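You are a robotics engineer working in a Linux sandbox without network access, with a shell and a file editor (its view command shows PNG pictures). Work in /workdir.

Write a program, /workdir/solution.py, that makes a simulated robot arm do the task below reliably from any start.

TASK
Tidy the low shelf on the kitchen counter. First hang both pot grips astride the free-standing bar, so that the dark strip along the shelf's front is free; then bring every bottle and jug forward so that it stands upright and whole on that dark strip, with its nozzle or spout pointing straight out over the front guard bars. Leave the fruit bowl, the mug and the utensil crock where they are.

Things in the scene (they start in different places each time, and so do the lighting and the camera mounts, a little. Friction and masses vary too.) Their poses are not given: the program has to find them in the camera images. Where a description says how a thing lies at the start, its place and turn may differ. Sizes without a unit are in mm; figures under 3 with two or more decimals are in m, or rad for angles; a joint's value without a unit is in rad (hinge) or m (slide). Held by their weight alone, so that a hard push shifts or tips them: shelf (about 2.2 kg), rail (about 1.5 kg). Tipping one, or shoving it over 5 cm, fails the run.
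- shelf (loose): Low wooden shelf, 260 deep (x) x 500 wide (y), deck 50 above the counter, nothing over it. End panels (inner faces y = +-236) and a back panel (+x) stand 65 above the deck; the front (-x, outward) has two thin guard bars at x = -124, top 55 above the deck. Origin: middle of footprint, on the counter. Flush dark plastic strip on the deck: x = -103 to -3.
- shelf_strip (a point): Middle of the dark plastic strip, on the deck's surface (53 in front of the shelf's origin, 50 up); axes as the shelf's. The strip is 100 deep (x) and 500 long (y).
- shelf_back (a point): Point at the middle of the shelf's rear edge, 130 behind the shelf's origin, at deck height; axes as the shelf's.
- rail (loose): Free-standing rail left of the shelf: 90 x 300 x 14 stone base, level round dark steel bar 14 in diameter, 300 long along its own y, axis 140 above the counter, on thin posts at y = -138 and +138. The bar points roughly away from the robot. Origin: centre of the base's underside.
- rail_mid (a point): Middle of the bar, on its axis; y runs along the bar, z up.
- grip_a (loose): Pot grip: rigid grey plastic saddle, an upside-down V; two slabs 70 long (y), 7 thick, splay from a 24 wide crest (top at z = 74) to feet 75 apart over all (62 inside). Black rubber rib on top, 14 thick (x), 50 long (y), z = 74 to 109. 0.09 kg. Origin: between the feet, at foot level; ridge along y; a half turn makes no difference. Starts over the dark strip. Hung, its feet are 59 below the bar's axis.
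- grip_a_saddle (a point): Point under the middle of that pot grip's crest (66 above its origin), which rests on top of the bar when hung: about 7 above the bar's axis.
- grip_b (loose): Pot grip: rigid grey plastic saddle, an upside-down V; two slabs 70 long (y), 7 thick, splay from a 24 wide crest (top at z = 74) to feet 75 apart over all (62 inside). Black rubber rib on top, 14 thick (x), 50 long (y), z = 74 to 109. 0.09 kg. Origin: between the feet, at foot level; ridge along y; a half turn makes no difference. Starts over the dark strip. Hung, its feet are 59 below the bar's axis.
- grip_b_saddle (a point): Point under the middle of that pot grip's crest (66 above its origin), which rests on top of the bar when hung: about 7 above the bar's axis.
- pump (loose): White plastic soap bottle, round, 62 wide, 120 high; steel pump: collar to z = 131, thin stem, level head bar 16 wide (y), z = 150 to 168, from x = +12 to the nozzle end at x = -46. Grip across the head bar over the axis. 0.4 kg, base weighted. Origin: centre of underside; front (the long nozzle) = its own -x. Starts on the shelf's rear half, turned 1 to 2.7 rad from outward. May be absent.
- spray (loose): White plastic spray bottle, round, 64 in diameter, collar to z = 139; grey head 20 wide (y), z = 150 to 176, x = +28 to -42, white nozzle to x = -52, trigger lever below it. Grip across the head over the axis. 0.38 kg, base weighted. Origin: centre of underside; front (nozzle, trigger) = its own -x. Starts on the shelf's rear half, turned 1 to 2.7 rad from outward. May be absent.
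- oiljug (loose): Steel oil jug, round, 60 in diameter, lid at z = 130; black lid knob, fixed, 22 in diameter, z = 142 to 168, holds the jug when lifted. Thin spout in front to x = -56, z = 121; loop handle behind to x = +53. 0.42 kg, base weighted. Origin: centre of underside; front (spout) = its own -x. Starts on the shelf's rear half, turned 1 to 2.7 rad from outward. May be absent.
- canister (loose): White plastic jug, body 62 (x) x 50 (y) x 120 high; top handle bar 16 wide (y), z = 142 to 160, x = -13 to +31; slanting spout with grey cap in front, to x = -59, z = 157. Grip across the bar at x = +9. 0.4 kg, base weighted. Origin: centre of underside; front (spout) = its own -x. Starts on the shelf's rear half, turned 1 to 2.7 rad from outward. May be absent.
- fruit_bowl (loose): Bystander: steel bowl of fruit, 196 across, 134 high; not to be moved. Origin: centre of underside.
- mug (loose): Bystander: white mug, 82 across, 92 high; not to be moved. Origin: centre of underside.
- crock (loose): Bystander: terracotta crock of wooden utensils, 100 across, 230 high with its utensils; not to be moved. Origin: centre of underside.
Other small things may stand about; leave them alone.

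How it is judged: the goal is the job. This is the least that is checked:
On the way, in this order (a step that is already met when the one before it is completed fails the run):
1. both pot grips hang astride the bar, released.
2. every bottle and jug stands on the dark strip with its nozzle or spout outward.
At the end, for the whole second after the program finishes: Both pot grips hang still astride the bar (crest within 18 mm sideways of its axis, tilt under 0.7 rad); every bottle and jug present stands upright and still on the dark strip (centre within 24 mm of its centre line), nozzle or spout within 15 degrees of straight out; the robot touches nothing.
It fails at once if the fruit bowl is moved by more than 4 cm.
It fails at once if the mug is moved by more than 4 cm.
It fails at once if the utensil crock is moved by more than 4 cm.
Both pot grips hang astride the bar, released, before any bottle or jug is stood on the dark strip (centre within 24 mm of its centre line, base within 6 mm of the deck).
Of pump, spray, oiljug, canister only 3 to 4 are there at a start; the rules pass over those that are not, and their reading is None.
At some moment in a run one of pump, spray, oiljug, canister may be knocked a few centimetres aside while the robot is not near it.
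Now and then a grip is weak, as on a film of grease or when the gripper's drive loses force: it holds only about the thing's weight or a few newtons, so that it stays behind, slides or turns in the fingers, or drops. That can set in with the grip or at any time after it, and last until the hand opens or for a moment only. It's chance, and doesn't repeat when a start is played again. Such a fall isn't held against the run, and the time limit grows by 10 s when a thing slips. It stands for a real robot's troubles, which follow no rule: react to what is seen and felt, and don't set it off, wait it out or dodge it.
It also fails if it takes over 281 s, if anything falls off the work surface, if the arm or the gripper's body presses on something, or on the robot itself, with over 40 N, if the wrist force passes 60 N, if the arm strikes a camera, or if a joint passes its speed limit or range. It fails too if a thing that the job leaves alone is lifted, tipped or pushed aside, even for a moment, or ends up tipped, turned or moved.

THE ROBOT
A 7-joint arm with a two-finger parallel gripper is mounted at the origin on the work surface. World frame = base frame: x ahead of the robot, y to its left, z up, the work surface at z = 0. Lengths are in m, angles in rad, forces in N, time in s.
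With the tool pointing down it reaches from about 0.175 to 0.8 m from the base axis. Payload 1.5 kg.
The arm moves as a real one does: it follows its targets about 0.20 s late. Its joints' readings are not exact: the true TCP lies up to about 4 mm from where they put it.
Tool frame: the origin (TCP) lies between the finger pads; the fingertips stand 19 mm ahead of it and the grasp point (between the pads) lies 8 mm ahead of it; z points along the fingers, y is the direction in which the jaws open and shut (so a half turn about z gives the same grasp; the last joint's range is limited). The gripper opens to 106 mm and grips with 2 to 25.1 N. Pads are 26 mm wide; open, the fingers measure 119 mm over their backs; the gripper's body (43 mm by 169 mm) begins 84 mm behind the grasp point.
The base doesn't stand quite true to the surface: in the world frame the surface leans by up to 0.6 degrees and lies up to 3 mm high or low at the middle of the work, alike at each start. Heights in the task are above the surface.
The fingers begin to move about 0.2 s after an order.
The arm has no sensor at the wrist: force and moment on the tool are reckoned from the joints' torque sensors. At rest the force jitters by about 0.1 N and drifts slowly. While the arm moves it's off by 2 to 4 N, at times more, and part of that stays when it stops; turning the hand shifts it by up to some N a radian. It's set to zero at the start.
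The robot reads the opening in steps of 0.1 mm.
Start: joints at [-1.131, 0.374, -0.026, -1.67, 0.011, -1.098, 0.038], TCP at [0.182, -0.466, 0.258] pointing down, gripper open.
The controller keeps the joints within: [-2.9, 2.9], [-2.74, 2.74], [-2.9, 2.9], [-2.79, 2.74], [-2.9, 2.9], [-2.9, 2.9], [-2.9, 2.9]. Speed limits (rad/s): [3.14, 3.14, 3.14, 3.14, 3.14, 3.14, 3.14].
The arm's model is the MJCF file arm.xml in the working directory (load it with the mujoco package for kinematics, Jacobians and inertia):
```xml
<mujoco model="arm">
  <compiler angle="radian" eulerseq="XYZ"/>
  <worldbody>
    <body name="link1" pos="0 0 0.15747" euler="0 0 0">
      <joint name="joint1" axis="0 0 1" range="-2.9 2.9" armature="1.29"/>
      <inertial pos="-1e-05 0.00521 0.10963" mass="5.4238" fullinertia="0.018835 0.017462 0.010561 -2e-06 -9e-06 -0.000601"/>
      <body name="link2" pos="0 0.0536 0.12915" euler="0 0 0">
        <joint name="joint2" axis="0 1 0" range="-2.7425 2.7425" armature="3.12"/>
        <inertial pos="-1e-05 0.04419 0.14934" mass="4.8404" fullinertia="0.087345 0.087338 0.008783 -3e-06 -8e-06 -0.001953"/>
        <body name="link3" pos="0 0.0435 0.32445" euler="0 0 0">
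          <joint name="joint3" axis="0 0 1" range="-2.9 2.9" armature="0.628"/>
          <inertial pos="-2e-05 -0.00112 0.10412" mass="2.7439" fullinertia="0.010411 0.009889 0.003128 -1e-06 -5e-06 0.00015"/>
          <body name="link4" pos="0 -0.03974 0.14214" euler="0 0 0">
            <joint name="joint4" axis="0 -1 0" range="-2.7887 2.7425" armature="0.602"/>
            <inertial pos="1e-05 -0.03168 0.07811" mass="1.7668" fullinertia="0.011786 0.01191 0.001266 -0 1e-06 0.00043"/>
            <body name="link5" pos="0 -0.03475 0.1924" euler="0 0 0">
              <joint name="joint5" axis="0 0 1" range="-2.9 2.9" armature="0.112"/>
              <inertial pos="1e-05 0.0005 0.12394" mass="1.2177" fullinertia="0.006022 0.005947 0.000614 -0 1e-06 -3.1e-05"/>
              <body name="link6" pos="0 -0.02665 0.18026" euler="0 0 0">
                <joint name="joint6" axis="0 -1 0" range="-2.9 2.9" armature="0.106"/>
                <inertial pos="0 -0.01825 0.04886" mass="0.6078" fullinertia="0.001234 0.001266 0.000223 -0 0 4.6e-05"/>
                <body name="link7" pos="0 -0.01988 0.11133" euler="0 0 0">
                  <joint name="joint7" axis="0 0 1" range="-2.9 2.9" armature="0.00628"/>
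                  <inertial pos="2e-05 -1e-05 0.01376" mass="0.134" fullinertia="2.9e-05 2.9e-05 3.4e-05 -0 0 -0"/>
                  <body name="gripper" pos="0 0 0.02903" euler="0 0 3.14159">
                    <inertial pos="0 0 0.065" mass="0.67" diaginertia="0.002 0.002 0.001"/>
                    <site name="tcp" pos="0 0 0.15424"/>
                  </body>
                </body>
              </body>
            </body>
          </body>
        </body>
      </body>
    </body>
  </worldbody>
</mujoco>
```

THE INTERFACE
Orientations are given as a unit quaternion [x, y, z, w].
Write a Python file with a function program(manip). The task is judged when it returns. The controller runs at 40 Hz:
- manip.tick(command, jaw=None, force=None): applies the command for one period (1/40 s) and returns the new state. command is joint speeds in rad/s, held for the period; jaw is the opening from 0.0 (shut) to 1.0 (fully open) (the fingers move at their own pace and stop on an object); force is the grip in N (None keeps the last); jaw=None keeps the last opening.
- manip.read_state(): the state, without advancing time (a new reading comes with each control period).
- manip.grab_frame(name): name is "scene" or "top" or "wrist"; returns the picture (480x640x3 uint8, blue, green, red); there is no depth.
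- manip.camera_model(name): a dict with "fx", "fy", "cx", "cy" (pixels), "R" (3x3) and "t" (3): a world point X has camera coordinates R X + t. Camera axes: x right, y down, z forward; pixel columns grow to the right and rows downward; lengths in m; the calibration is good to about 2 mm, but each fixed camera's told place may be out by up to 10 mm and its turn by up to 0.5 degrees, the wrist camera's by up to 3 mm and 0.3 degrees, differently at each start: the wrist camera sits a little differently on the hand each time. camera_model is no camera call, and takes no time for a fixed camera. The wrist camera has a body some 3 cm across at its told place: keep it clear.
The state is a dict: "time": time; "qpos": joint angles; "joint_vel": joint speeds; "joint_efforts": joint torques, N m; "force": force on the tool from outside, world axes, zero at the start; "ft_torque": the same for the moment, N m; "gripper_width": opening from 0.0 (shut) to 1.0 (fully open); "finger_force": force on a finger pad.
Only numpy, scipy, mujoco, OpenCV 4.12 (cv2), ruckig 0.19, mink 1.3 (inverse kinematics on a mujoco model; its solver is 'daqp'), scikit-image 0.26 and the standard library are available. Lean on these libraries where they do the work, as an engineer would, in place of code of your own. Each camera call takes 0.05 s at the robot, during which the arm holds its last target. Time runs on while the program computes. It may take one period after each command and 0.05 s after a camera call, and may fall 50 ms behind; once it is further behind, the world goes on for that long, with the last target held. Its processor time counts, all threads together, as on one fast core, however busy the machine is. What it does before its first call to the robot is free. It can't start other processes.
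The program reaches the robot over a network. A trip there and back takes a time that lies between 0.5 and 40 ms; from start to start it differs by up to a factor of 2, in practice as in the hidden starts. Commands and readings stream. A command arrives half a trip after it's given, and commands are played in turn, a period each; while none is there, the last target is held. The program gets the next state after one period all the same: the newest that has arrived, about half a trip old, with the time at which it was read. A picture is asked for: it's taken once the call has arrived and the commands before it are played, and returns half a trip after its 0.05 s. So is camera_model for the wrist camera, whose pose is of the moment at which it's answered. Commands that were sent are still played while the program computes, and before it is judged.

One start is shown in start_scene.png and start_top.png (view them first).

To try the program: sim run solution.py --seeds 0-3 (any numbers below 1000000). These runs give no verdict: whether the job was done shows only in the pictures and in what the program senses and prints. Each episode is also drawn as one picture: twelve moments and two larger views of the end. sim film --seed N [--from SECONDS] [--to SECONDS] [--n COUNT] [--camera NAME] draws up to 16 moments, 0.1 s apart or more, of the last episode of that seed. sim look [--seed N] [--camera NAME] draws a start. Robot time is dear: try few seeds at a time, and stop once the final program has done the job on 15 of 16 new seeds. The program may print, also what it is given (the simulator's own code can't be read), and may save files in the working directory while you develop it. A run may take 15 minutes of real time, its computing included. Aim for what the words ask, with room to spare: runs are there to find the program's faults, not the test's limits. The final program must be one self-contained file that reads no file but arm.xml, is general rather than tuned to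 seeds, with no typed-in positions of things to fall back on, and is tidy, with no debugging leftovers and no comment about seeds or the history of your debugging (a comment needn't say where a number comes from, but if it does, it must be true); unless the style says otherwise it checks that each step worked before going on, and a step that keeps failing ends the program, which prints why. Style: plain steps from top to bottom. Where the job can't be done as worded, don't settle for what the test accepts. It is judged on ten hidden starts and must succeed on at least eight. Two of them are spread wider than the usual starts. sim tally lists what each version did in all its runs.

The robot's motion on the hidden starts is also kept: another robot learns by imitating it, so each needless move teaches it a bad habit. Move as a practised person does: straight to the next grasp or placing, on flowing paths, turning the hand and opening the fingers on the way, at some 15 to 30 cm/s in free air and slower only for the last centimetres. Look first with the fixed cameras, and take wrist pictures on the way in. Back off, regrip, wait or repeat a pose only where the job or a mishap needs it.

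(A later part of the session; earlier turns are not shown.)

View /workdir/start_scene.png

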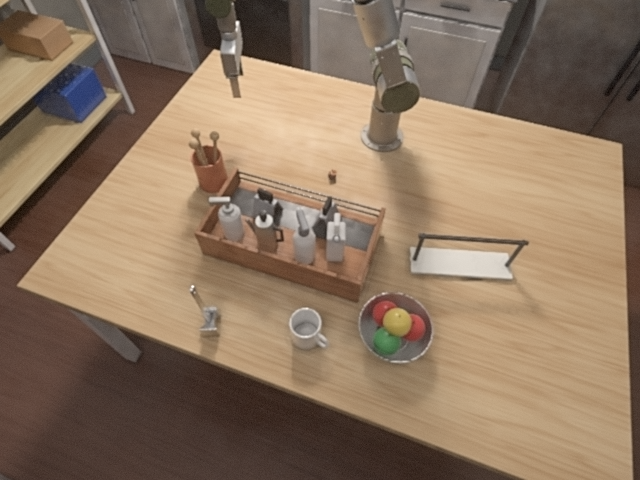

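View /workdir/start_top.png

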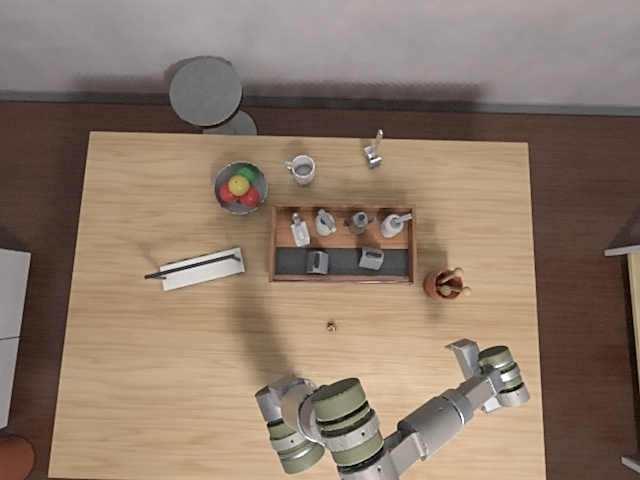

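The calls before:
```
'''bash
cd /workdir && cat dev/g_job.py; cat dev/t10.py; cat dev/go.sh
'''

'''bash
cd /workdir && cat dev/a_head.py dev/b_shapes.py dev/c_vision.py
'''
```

```text
# ---------------------------------------------------------------- the steps

MOST_TRIES = 6


def count_try(thing):
    thing.tries += 1
    if thing.tries > MOST_TRIES:
        raise Failure(f"the {thing.name} is still not in its place after {MOST_TRIES} tries")


def fly(arm, end):
    """Start the empty hand up, over everything and down to this stance, turning on the way."""
    start = arm.goal
    distance = norm(end[:2] - start[:2])
    height = TRAVEL + min(0.02, 0.05 * distance)
    rise, fall = abs(height - start[2]), height - end[2]
    length = rise + distance + fall
    clear = np.clip(TRAVEL - 0.035 - start[2], 0, rise)
    vias = [np.r_[start[:2], max(height, start[2])], np.r_[end[:2], height]]
    arm.follow(curve(start, vias, end, [0.05, 0.05], (clear / length, 1 - 0.7 * fall / length)), FAST)


def approach(arm, cameras, world, thing, place_for):
    """Fly to above the thing and measure it on the way in; returns the grasp, or None if it is not there."""
    grasp = choose_grasp(world, thing, place_for(world, thing), arm.goal[3])
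    for _ in range(3):
        above = at_height(stance(grasp.stance[:3], grasp.stance[3]), TRAVEL - 0.01)
        fly(arm, above)
        arm.run(left=0.6)
        arm.opening = grasp.opening
        arm.run(left=0.15)
        view = cameras.wrist()
        anchor(world, cameras, view)
        if not measure(world, thing, view):
            return None
        grasp = choose_grasp(world, thing, place_for(world, thing), above[3])
        if norm(grasp.stance[:2] - above[:2]) < 0.025 and abs(grasp.stance[3] - above[3]) < 0.45:
            return grasp
    return None


def take(arm, cameras, world, thing, grasp):
    """Come down and shut the fingers on the thing; False if they missed it."""
    if grasp.room < -0.008:
        raise Failure(f"the {thing.name} lies where the hand cannot get at it")
    arm.opening = grasp.opening
    if not arm.descend(grasp.entry, STEADY if grasp.room > 0.002 and not thing.fallen else 2 * SLOW):
        return False
    if (grasp.entry != grasp.stance).any() and not arm.descend(grasp.stance, 2 * SLOW):
        return False
    arm.set_jaws(0.0)
    watch(world, cameras, apart_from=thing)
    arm.await_jaws()
    thing.in_hand = inv(arm.hand()) @ thing.pose
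    return abs(arm.width - thing.hold[2]) < 0.005


def carry(arm, thing, path, speed):
    """Carry the thing nearly to the path's end; False if the fingers close further, for then it is slipping out."""
    width = min(arm.width, thing.hold[2])
    arm.follow(path, speed)
    kept = arm.run(left=0.2, trouble=lambda: arm.width < width - 0.0013)
    thing.pose = arm.hand() @ thing.in_hand
    return kept


def let_go(arm, cameras, world, thing, destination, sure):
    """Lower the thing to its destination, by feel if it is not sure how it is held, and open the fingers."""
    opening = arm.width + JAW_PLAYS[0]
    arm.descend(release_stances(thing, thing.in_hand, destination, arm.goal[3])[0], STEADY if sure else SLOW)
    arm.set_jaws(opening)
    thing.pose = destination
    watch(world, cameras, apart_from=thing)
    arm.await_jaws()


def stand_up(arm, cameras, world, grip):
    """Lift a fallen pot grip out of where it lies and stand it on the counter; False after a mishap."""
    grasp = approach(arm, cameras, world, grip, bar_place)
    if not grasp or not take(arm, cameras, world, grip, grasp):
        return False
    if not carry(arm, grip, [arm.goal, grasp.entry], 2 * SLOW):
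        return False
    start = arm.goal
    end = standing_stance(world, grip, start)
    vias = [at_height(at, TRAVEL + 0.05)[:3] for at in (start, end)]
    if not carry(arm, grip, curve(start, vias, at_height(end, end[2] + 0.025), [0.07, 0.12], (0.25, 0.9)), STEADY):
        return False
    arm.run()
    arm.descend(at_height(end, end[2] - 0.003), SLOW)
    arm.set_jaws(FULL_OPENING)
    arm.await_jaws()
    grip.pose = arm.hand() @ grip.in_hand
    fly(arm, stance([*end[:2], TRAVEL], end[3]))
    arm.run()
    return find_dropped(world, grip, [*cameras.fixed(), cameras.wrist()])


def hang(arm, cameras, world, grip):
    """Take a pot grip by its rib and hang it astride the bar; False after a mishap."""
    grasp = approach(arm, cameras, world, grip, bar_place)
    if not grasp or not take(arm, cameras, world, grip, grasp):
        return False
    if not carry(arm, grip, path_to_bar(world, grip, arm.goal, grip.in_hand), FAST):
        return False
    view = cameras.wrist()
    sure = measure_held(grip, view)
    measure_rail(world, view)
    let_go(arm, cameras, world, grip, bar_place(world, grip), sure)
    return measure_hung(world, grip, cameras.wrist())


def bring_forward(arm, cameras, world, bottle):
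    """Take a bottle by its head and stand it on the strip, facing out; False after a mishap."""
    grasp = approach(arm, cameras, world, bottle, strip_place)
    if grasp and world.is_placed(bottle):
        return True
    if not grasp or not take(arm, cameras, world, bottle, grasp):
        return False
    path, _ = path_to_strip(world, bottle, arm.goal, bottle.in_hand)
    along_strip = (inv(world.shelf.pose) @ hand_pose(path[-1]) @ bottle.in_hand)[1, 3]
    if not carry(arm, bottle, path, STEADY):
        return False
    sure = measure_held(bottle, cameras.wrist())
    let_go(arm, cameras, world, bottle, world.shelf.pose @ pose(STRIP, along_strip, DECK), sure)
    return measure(world, bottle, cameras.wrist())


def find_again(arm, cameras, world, thing):
    """After a mishap: open the hand, draw it up and look where the thing has got to."""
    print(f"The {thing.name} is not where it should be; looking for it.")
    arm.set_jaws(max(arm.width, 0.02) + JAW_PLAYS[0] if arm.opening == 0 else arm.opening)
    arm.await_jaws()
    for height in (TRAVEL + 0.02, TRAVEL + 0.1):
        arm.rise(height)
        if find_dropped(world, thing, [*cameras.fixed(), cameras.wrist()]):
            return
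    raise Failure(f"the {thing.name} is not to be found in a state to be picked up")


def program(manip):
    arm = Arm(manip)
    cameras = Cameras(manip, arm)
    try:
        # 1. Look.
        cameras.calibrate_mount()
        world = survey(cameras)

        # 2. Hang both pot grips, the one nearer the bar first, so that neither is carried over the other.
        for grip in sorted(world.grips, key=lambda grip: norm(grip.centre - world.rail.centre)):
            while not world.is_hung(grip):
                count_try(grip)
                step = stand_up if grip.fallen else hang
                if not step(arm, cameras, world, grip):
                    find_again(arm, cameras, world, grip)

        # 3. Bring the bottles and jugs forward.
        while bottle := next_bottle(world, arm.goal):
            count_try(bottle)
            if not bring_forward(arm, cameras, world, bottle):
                find_again(arm, cameras, world, bottle)

            # 4. After the last one, draw the hand clear and make sure that all still stand right.
            if all(map(world.is_placed, world.bottles)):
                arm.rise(TRAVEL + 0.04)
                watch(world, cameras)
        print("Done: both pot grips hang on the bar, and the bottles and jugs face out on the strip.")
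    except Failure as why:
        print(f"Stopped: {why}.")
exec(open('dev/rec.py').read())
from multiprocessing import Pool
_c=credibility
def credibility(w,t,v,T,m):
    r=_c(w,t,v,T,m);O.append('%.2f/%.0f'%(r,np.degrees(tilt_of(T))));return r
def one(a):
    global O;O=[a]
    s,t=a.split(':');R=load(s);VS=R['views'];i=min((i for i,v in enumerate(VS) if v['n']=='wrist' and VS[i-1]['n']=='scene'),key=lambda i:abs(VS[i]['t']-float(t)))
    V=[mkview(R,VS[j]) for j in (i-2,i-1,i)];th=[Thing(n,SH[n],T) for n,T in VS[i]['things']];w=World(th[0],th[1],th[2:4],th[4:],mkview(R,VS[0]))
    g=min(th[2:],key=lambda t:norm(t.centre+[0,0,.05]-V[2].hand[:3,3]));t0=time.process_time();ok=find_dropped(w,g,V);O+=['\n',str(ok),desc(w.on_shelf(g)),'%.1fs'%(time.process_time()-t0)]
    if g.fallen:
        gr=choose_grasp(w,g,None,0);O+=[str(gr),str(overreach(gr.stance))];g.in_hand=inv(hand_pose(gr.stance))@g.pose
        try:O+=[str(standing_stance(w,g,gr.stance))]
        except Failure:O+=['NOROOM',str([is_bare(w,stance([.6*np.cos(b),.6*np.sin(b),0],b-1.8)) for b in np.arange(.8,1.7,.12)])]
    return draw(V[2],[(g.shape,g.pose)],1),' '.join(O)
R=Pool(4).map(one,sys.argv[1:])
for r in R:print(r[1])
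sheet('a',[r[0] for r in R],3)
cd /workdir; sim run ${2:-dev/run.py} --seeds $1 > data/last.txt
while read l; do echo "$l"; case "$l" in "seed "*:*) s=$(echo $l | cut -d' ' -f2 | tr -d :);; "rec "*) t=${l#rec }; mv data/r_$t.pkl data/run$s.pkl; mv data/r_$t.txt data/run$s.txt; grep -E "${F:-.}" data/run$s.txt;; esac; done < data/last.txt
```

```text
"""Tidy the shelf: hang both pot grips on the bar, then stand the bottles on the strip, facing out.

The file runs: shapes, vision, the arm, path planning, the steps of the job, and program() last.
Poses are 4x4 matrices in the world frame. Shapes are written in mm; all else is in m, rad and s.
"""
import itertools
from collections import namedtuple

import cv2
import mink
import mujoco
import numpy as np
import ruckig
from scipy.optimize import isotonic_regression
from scipy.spatial import ConvexHull

cv2.setNumThreads(1)


class Failure(Exception):
    """A step that cannot be brought to work."""


def pose(x=0.0, y=0.0, z=0.0, yaw=0.0):
    c, s = np.cos(yaw), np.sin(yaw)
    return np.array([[c, -s, 0, x], [s, c, 0, y], [0, 0, 1, z], [0, 0, 0, 1.0]])


def turn(rotvec):
    T = np.eye(4)
    T[:3, :3] = cv2.Rodrigues(np.array(rotvec, float))[0]
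    return T


def apply(T, points):
    return np.asarray(points) @ T[:3, :3].T + T[:3, 3]


def yaw_of(T):
    return np.arctan2(T[1, 0] - T[0, 1], T[0, 0] + T[1, 1])


def tilt_of(T):
    return np.arccos(np.clip(T[2, 2], -1, 1))


def wrap(angle, period=2 * np.pi):
    return (angle + period / 2) % period - period / 2


inv = np.linalg.inv
norm = np.linalg.norm


# ---------------------------------------------------------------- shapes

ANY, WHITE, GREY, DARK, BLACK, WOOD = range(6)  # the tones that a part can have


def box(x, y, z):
    """Corners of a box; each side is (from, to), or a half width about zero."""
    return np.array(list(itertools.product(*[s if np.ndim(s) else (-s, s) for s in (x, y, z)])))


def bevelled(corners, cut):
    return np.vstack([corners - cut * np.sign(corners - corners.mean(0)) * axes for axes in 1 - np.eye(3)])


def rod(a, b, radius, sides=12):
    across = np.linalg.svd([np.subtract(b, a)])[2][1:]
    angles = np.arange(sides) * 2 * np.pi / sides
    ring = radius * np.c_[np.cos(angles), np.sin(angles)] @ across
    return np.r_[ring + a, ring + b]


def lathe(*profile, sides=20):
    angles = np.arange(sides) * 2 * np.pi / sides
    return np.array([(r * np.cos(a), r * np.sin(a), z) for r, z in profile for a in angles])


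class Shape:
    """A union of convex parts, each (corners, tone), with samples on their edges and faces."""

    def __init__(self, parts, spacing=0.005):
        rng = np.random.default_rng(0)
        self.corners = [corners / 1000 for corners, _ in parts]
        planes, edges, faces = [], [], []
        for corners, (_, tone) in zip(self.corners, parts):
            hull = ConvexHull(corners)
            normals = hull.equations[:, :3]
            planes.append(np.unique(hull.equations.round(5), axis=0))
            for i, triangle in enumerate(corners[hull.simplices]):
                area = norm(np.cross(triangle[1] - triangle[0], triangle[2] - triangle[0])) / 2
                count = int(area / (2 * spacing) ** 2 + rng.random()) if tone != ANY else 0
                faces += [[*mix @ triangle, *normals[i], tone] for mix in rng.dirichlet([1, 1, 1], count)]
                for k, j in enumerate(hull.neighbors[i]):
                    if j > i and normals[i] @ normals[j] < 0.9999:
                        a, b = np.delete(triangle, k, axis=0)
                        length = norm(b - a)
                        count = int(np.ceil(length / spacing))
                        edges += [[*a + (b - a) * (n + 0.5) / count, *(b - a) / count, *normals[i], *normals[j]]
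                                  for n in range(count)]
        self.first_plane = np.cumsum([0] + [len(p) for p in planes[:-1]])
        self.planes = np.vstack(planes).astype(np.float32)
        self.edges = np.array(edges)
        self.faces = np.array(faces).reshape(-1, 7)
        self.sharp = (self.edges[:, 6:9] * self.edges[:, 9:]).sum(1) < 0.6
        self.all_corners = np.vstack(self.corners)
        self.centre = (self.all_corners.min(0) + self.all_corners.max(0)) / 2
        outermost_first = self.edges[np.argsort(-norm(self.edges[:, :2], axis=1)), :3]
        self.probes = outermost_first[np.unique(outermost_first // 0.02, axis=0, return_index=True)[1]]

    def distance(self, points):
        """How far at least each point is from the shape; negative inside it."""
        heights = self.planes[:, :3] @ points.T.astype(np.float32) + self.planes[:, 3:]
        return np.maximum.reduceat(heights, self.first_plane).min(0)

    def hides(self, points, eye):
        """For each point: does the line from it to the eye pass through a part?"""
        offset = self.planes[:, 3:] + np.float32(0.0003)
        here = self.planes[:, :3] @ points.T.astype(np.float32) + offset
        there = self.planes[:, :3] @ eye[:, None].astype(np.float32) + offset
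        fall = here - there
        crossing = here / (fall + np.float32(1e-12))
        enter = np.maximum.reduceat(np.where(fall > 0, crossing, 0), self.first_plane)
        leave = np.minimum.reduceat(np.where(fall < 0, crossing, 1), self.first_plane)
        return (enter < leave).any(0)

    def seen_edges(self, eye):
        """The outline and creases seen from the eye, as points and short steps along the edge."""
        ray = eye - self.edges[:, :3]
        left, right = (ray * self.edges[:, 6:9]).sum(1) > 0, (ray * self.edges[:, 9:]).sum(1) > 0
        edges = self.edges[(left ^ right) | (left & self.sharp)]
        edges = edges[~self.hides(edges[:, :3], eye)]
        return edges[:, :3], edges[:, 3:6]

    def seen_faces(self, eye):
        faces = self.faces[((eye - self.faces[:, :3]) * self.faces[:, 3:6]).sum(1) > 0]
        faces = faces[~self.hides(faces[:, :3], eye)]
        return faces[:, :3], faces[:, 6].astype(int)


def slab(side):
    return np.array([(side * x, y, z) for x, z in ((37.5, 2.5), (31, 0), (5.5, 70), (12, 73)) for y in (-35, 35)])


def finger(side):
    """One finger of the open hand, in the tool frame."""
    blade = np.r_[box(12.7, (side * 55.3, side * 58.5), [18.3]), box(12, (side * 55.3, side * 63.5), [-76])]
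    return [(box(12, (side * 53, side * 55.4), (-33, 17.8)), GREY), (blade, ANY)]


FINGERS = Shape(finger(1) + finger(-1), spacing=0.002)
# Boxes with rounded edges are bevelled or drawn a little small, since that is how their outline looks.
SHELF = Shape([
    (box((-3, 130), 236, (34, 50)), WOOD), (box((-103, -3), 236, (34, 50)), GREY),
    (box((-130, -103), 236, (34, 50)), ANY), (box((130, 142), 250, (0, 115)), WOOD),
    (box(130, (236, 249), (0, 115)), WOOD), (box(130, (-249, -236), (0, 115)), WOOD),
    (rod((-124, -236, 102), (-124, 236, 102), 3), ANY), (rod((-124, -236, 75), (-124, 236, 75), 3), ANY),
], spacing=0.02)
RAIL = Shape([
    (box(44.3, 149.3, (0.7, 13.3)), WHITE), (rod((0, -150, 140), (0, 150, 140), 7), DARK),
    (rod((0, -138, 14), (0, -138, 140), 6), DARK), (rod((0, 138, 14), (0, 138, 140), 6), DARK),
], spacing=0.009)
POT_GRIP = Shape([
    (slab(1), DARK), (slab(-1), DARK), (box(12, 35, (66, 74)), DARK), (box(6.5, 24.5, (74, 108.5)), BLACK),
], spacing=0.004)
JUG_PARTS = [
    (lathe((30, 0), (30, 88), (24.2, 129)), ANY), (lathe((24.2, 128), (24.2, 130.5)), GREY),
    (rod((0, 0, 130), (0, 0, 143), 5.4), BLACK), (rod((0, 0, 143), (0, 0, 168), 10.4), BLACK),
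    (rod((-30, 0, 53), (-48.5, 0, 121), 5.2), GREY), (rod((25, 0, 108), (51, 0, 101), 4.4), BLACK),
    (rod((48, 0, 51), (48, 0, 101), 4.4), BLACK), (rod((28, 0, 41), (51, 0, 51), 4.4), BLACK),
]
JUG_BODY, JUG_SPOUT_AND_HANDLE = Shape(JUG_PARTS[:4]), Shape(JUG_PARTS[4:], spacing=0.0025)
BOTTLES = {
    "pump": Shape([
        (lathe((28.5, 0), (31, 2.5), (31, 107), (25, 117), (15, 120)), WHITE),
        (lathe((16, 120), (16, 131)), GREY), (rod((0, 0, 131), (0, 0, 151), 5.8), GREY),
        (box((-45.3, 11.3), 7.3, (150.7, 167.3)), GREY), (box((-45.3, -36), 5, (142, 151)), GREY)]),
    "spray": Shape([
        (lathe((30, 0), (32, 2.5), (32, 96), (25.6, 114), (14, 125)), WHITE),
        (lathe((16, 125), (16, 139)), DARK), (rod((0, 0, 139), (0, 0, 151), 7.5), DARK),
        (bevelled(box((-42, 28), 10, (150, 176)), 3.2), GREY), (rod((-52, 0, 165), (-41, 0, 165), 7), WHITE),
        (rod((-25.6, 0, 151), (-36, 0, 119), 4.4), WHITE)]),
    "oiljug": Shape(JUG_PARTS),
    "canister": Shape([
        (bevelled(box(31, 25, (0, 120)), 4), WHITE), (bevelled(box((-13, 31), 8, (142, 160)), 2), WHITE),
        (box((-12, -4), 6.4, (119, 143)), WHITE), (box((22, 30.5), 6.4, (119, 143)), WHITE),
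        (rod((-23, 0, 116), (-43, 0, 146), 9.2), WHITE), (rod((-43, 0, 145.5), (-50.3, 0, 156), 11.2), GREY)]),
}


# ---------------------------------------------------------------- vision

DIRECTIONS = 8


class View:
    """One picture with its camera; `camera` is the camera's pose, `masked` what is hidden in it."""

    def __init__(self, image, model, camera=None):
        self.image = image
        self.focal = np.array([model["fx"], model["fy"]], np.float32)
        self.middle = np.array([model["cx"], model["cy"]], np.float32)
        self.camera = camera_pose(model) if camera is None else camera
        self.size = np.array(image.shape[1::-1])
        self.masked = np.zeros(image.shape[:2], np.uint8)
        blue, green, red = cv2.split(cv2.GaussianBlur(image.astype(np.float32), (0, 0), 0.7))
        total = blue + green + red + 45
        warmth = (red - blue) / total
        self.light = cv2.log(total / np.median(total[120:400:8, 120:520:8]))
        self.warmth = warmth
        self.features = cv2.merge([self.light, 3 * warmth])
        self.cache = {}

    def project(self, points):
        """Pixels of points given in the camera's frame."""
        return points[..., :2] / np.maximum(points[..., 2:], 0.02) * self.focal + self.middle

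    def shows(self, pixels):
        inside = ((pixels > 3) & (pixels < self.size - 4)).all(1)
        u, v = np.clip(pixels, 0, self.size - 1).astype(int).T
        return inside & (self.masked[v, u] == 0)

    def mask(self, corners):
        """Hide the convex body with these corners in the world."""
        pixels = self.project(apply(inv(self.camera), corners))
        cv2.fillConvexPoly(self.masked, cv2.convexHull(pixels.astype(np.int32)), 1)

    def scores(self, shrink):
        """Maps from -1 to 1, at 1/shrink of the size: one for each edge direction and each tone."""
        if shrink not in self.cache:
            fine = max(1, shrink // 2)
            size = (self.size[0] // shrink, self.size[1] // shrink)
            features = cv2.resize(self.features, None, fx=1 / fine, fy=1 / fine, interpolation=cv2.INTER_AREA)
            (lx, wx), (ly, wy) = (cv2.split(cv2.Sobel(features, -1, i, 1 - i, scale=1 / 8)) for i in (1, 0))
            xx, yy, xy = lx * lx + wx * wx, ly * ly + wy * wy, lx * ly + wx * wy
            total = xx + yy + 0.05 ** 2
            cos2, sin2, light, warmth = (cv2.resize(m, size, interpolation=cv2.INTER_AREA)
                                         for m in ((xx - yy) / total, 2 * xy / total, self.light, self.warmth))
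            angles = np.arange(DIRECTIONS, dtype=np.float32) * (2 * np.pi / DIRECTIONS)
            grey = (0.11 - warmth) / 0.05
            tones = [0 * grey, np.minimum(grey, (light + 0.45) / 0.2), grey,
                     np.minimum(grey, (-0.1 - light) / 0.2), (-0.6 - light) / 0.3, (warmth - 0.16) / 0.04]
            maps = np.clip([cos2 * np.cos(a) + sin2 * np.sin(a) for a in angles] + tones, -1, 1)
            maps *= self.masked[::shrink, ::shrink][:size[1], :size[0]] == 0
            maps[:, [0, -1]] = maps[:, :, [0, -1]] = 0
            self.cache[shrink] = maps
        return self.cache[shrink]


def camera_pose(model):
    T = np.eye(4)
    T[:3, :3], T[:3, 3] = model["R"], model["t"]
    return inv(T)


def in_sight(view, points, others):
    """Which of these world points are in the picture, and behind none of the other (shape, pose)?"""
    seen = view.shows(view.project(apply(inv(view.camera), points)))
    for shape, T in others:
        if seen.any():
            back = inv(T)
            seen[seen] = ~shape.hides(apply(back, points[seen]), apply(back, view.camera[:3, 3]))
    return seen


def outline(view, shape, T, others=()):
    """The shape's edges in this view: world points, pixels, normals in the picture, lengths in pixels."""
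    points, steps = shape.seen_edges(apply(inv(T), view.camera[:3, 3]))
    seen = in_sight(view, apply(T, points), others)
    points, steps = points[seen], steps[seen]
    to_camera = inv(view.camera) @ T
    pixels = view.project(apply(to_camera, points))
    along = view.project(apply(to_camera, points + steps)) - pixels
    lengths = norm(along, axis=1) + 1e-9
    return apply(T, points), pixels, along[:, ::-1] * [1, -1] / lengths[:, None], lengths


def mask_outline(view, shape, T):
    """Hide a known shape's edges, so that they are not taken for those of something else."""
    points, pixels, normals, lengths = outline(view, shape, T)
    widths = 0.005 * view.focal[0] / norm(points - view.camera[:3, 3], axis=1)
    for pixel, half, width in zip(pixels, normals[:, ::-1] * [0.5, -0.5] * lengths[:, None], widths):
        cv2.polylines(view.masked, [np.int32(np.round([pixel - half, pixel + half]))], False, 1, int(width) + 1)


def grid(half_x, half_y, step, yaw=0.0):
    """Level shifts that cover a rectangle."""
    xs, ys = (np.arange(-round(h / step), round(h / step) + 1) * step for h in (half_x, half_y))
    return apply(pose(yaw=yaw), np.stack(np.meshgrid(xs, ys, [0]), -1).reshape(-1, 3))


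def turned(T, angles):
    """The pose turned about the vertical through its origin by each of the angles."""
    return [pose(*T[:3, 3], a) @ pose(*-T[:3, 3]) @ T for a in angles]


def circle(count, span=2 * np.pi):
    return np.arange(count) * span / count


def search(views, shape, poses, shifts, step, others=()):
    """Score each pose at each shift by how well its edges and tones agree with the pictures."""
    table = np.zeros((len(poses), len(shifts)))
    for view in views:
        to_camera = inv(view.camera)
        depth = max(apply(to_camera @ poses[0], shape.centre)[2], 0.1)
        shrink = 2 ** int(np.clip(round(np.log2(0.8 * step * view.focal[0] / depth)), 0, 3))
        maps = view.scores(shrink)
        height, width = maps.shape[1:]
        lens = np.eye(3)
        lens[[0, 1], [0, 1]], lens[:2, 2] = view.focal / shrink, (view.middle + 0.5) / shrink
        moves = (lens @ to_camera[:3, :3] @ shifts.T).astype(np.float32)
        for row, T in zip(table, poses):
            points, _, normals, lengths = outline(view, shape, T, others)
            spots, tones = shape.seen_faces(apply(inv(T), view.camera[:3, 3]))
            spots = apply(T, spots)
            seen = in_sight(view, spots, others)
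            spots, tones = spots[seen], tones[seen]
            directions = np.round(np.arctan2(normals[:, 1], normals[:, 0]) * DIRECTIONS / np.pi).astype(int)
            layers = np.r_[directions % DIRECTIONS, DIRECTIONS + tones].astype(np.int32)
            share = np.bincount(tones)[tones] ** -0.5
            weights = np.r_[lengths / (lengths.sum() + 1), 0.4 * share / (share.sum() + 1)].astype(np.float32)
            rays = (lens @ apply(to_camera, np.r_[points, spots]).T).astype(np.float32)
            u, v, w = rays[:, :, None] + moves[:, None, :]
            u, v = np.clip(u / w, 0, width - 1).astype(np.int32), np.clip(v / w, 0, height - 1).astype(np.int32)
            row += weights @ maps.take((layers[:, None] * height + v) * width + u)
    return table


def peaks(table, poses, shifts, count, apart):
    """The best poses of a search, at places at least `apart` from each other."""
    best, found = table.max(0), []
    for _ in range(count):
        i = best.argmax()
        found.append(pose(*shifts[i]) @ poses[table[:, i].argmax()])
        best = np.where(norm(shifts - shifts[i], axis=1) < apart, -np.inf, best)
    return found


def best_pose(views, shape, poses, reach, step, others=()):
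    """The best of these poses, shifted by up to `reach`."""
    shifts = grid(reach, reach, step)
    return peaks(search(views, shape, poses, shifts, step, others), poses, shifts, 1, 0)[0]


def nearest_edges(view, pixels, normals, reach):
    """Look along each normal for an edge that runs the right way: its distance and strength (0 to 1)."""
    offsets = np.arange(-reach - 2, reach + 3, dtype=np.float32)
    line = pixels[:, None] + normals[:, None] * offsets[:, None]
    aside = normals[:, None, ::-1] * [1, -1]
    left, right = (cv2.remap(view.features, (line + s).astype(np.float32), None, cv2.INTER_LINEAR,
                             borderMode=cv2.BORDER_REPLICATE) for s in (aside, -aside))
    both = left + right
    across, along = (both[:, 2:] - both[:, :-2]) / 4, (left - right)[:, 1:-1] / 2
    slope = np.hypot(across[..., 0], across[..., 1])
    clean = np.maximum(slope - 2 * np.hypot(along[..., 0], along[..., 1]), 0)[:, 1:-1]
    before, here, after = slope[:, :-2], slope[:, 1:-1], slope[:, 2:]
    strength = clean ** 2 / (clean ** 2 + 0.025 ** 2) * ((here >= before) & (here > after))
    where = offsets[2:-2] + 0.5 * (after - before) / np.maximum(2 * here - before - after, 1e-6)
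    pick = np.arange(len(pixels)), (strength * np.exp(-(offsets[2:-2] / reach) ** 2)).argmax(1)
    return np.where(strength[pick] > 0, where[pick], 0), strength[pick]


def fit(views, shape, T, freedom, others=(), reaches=(6, 4, 3, 2, 2)):
    """Draw the shape's edges onto the pictures' edges; returns the pose and the share that match.

    freedom is how far the pose may be out: along the world's x, y, z and about them.
    """
    stiffness = np.diag(1 / np.maximum(freedom, 1e-6) ** 2)
    moved, match = np.zeros(6), 0.0
    for reach in reaches:
        rows = []
        for view in views:
            points, pixels, normals, lengths = outline(view, shape, T, others)
            if len(points) == 0:
                continue
            errors, strengths = nearest_edges(view, pixels, normals, reach)
            local = apply(inv(view.camera), points)
            slope = normals * view.focal / local[:, 2:]
            slope = np.c_[slope, -(slope * local[:, :2]).sum(1) / local[:, 2]] @ view.camera[:3, :3].T
            rows.append(np.c_[slope, np.cross(points - T[:3, 3], slope), errors, strengths, lengths])
        if not rows:
            return T, 0.0
        rows = np.vstack(rows)
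        J, (errors, strengths, lengths) = rows[:, :6], rows[:, 6:].T
        step = np.zeros(6)
        for scale in (reach / 1.5, reach / 3, reach / 3):
            weights = strengths * np.minimum(lengths / 6, 1) / (1 + ((errors - J @ step) / scale) ** 2) ** 2
            step = np.linalg.solve(J.T * weights @ J + stiffness, J.T * weights @ errors - stiffness @ moved)
        moved += step
        T = pose(*T[:3, 3] + step[:3]) @ turn(step[3:]) @ pose(*-T[:3, 3]) @ T
        match = lengths @ (strengths * np.exp(-((errors - J @ step) / 1.5) ** 2)) / (lengths.sum() + 20)
    return T, match
```

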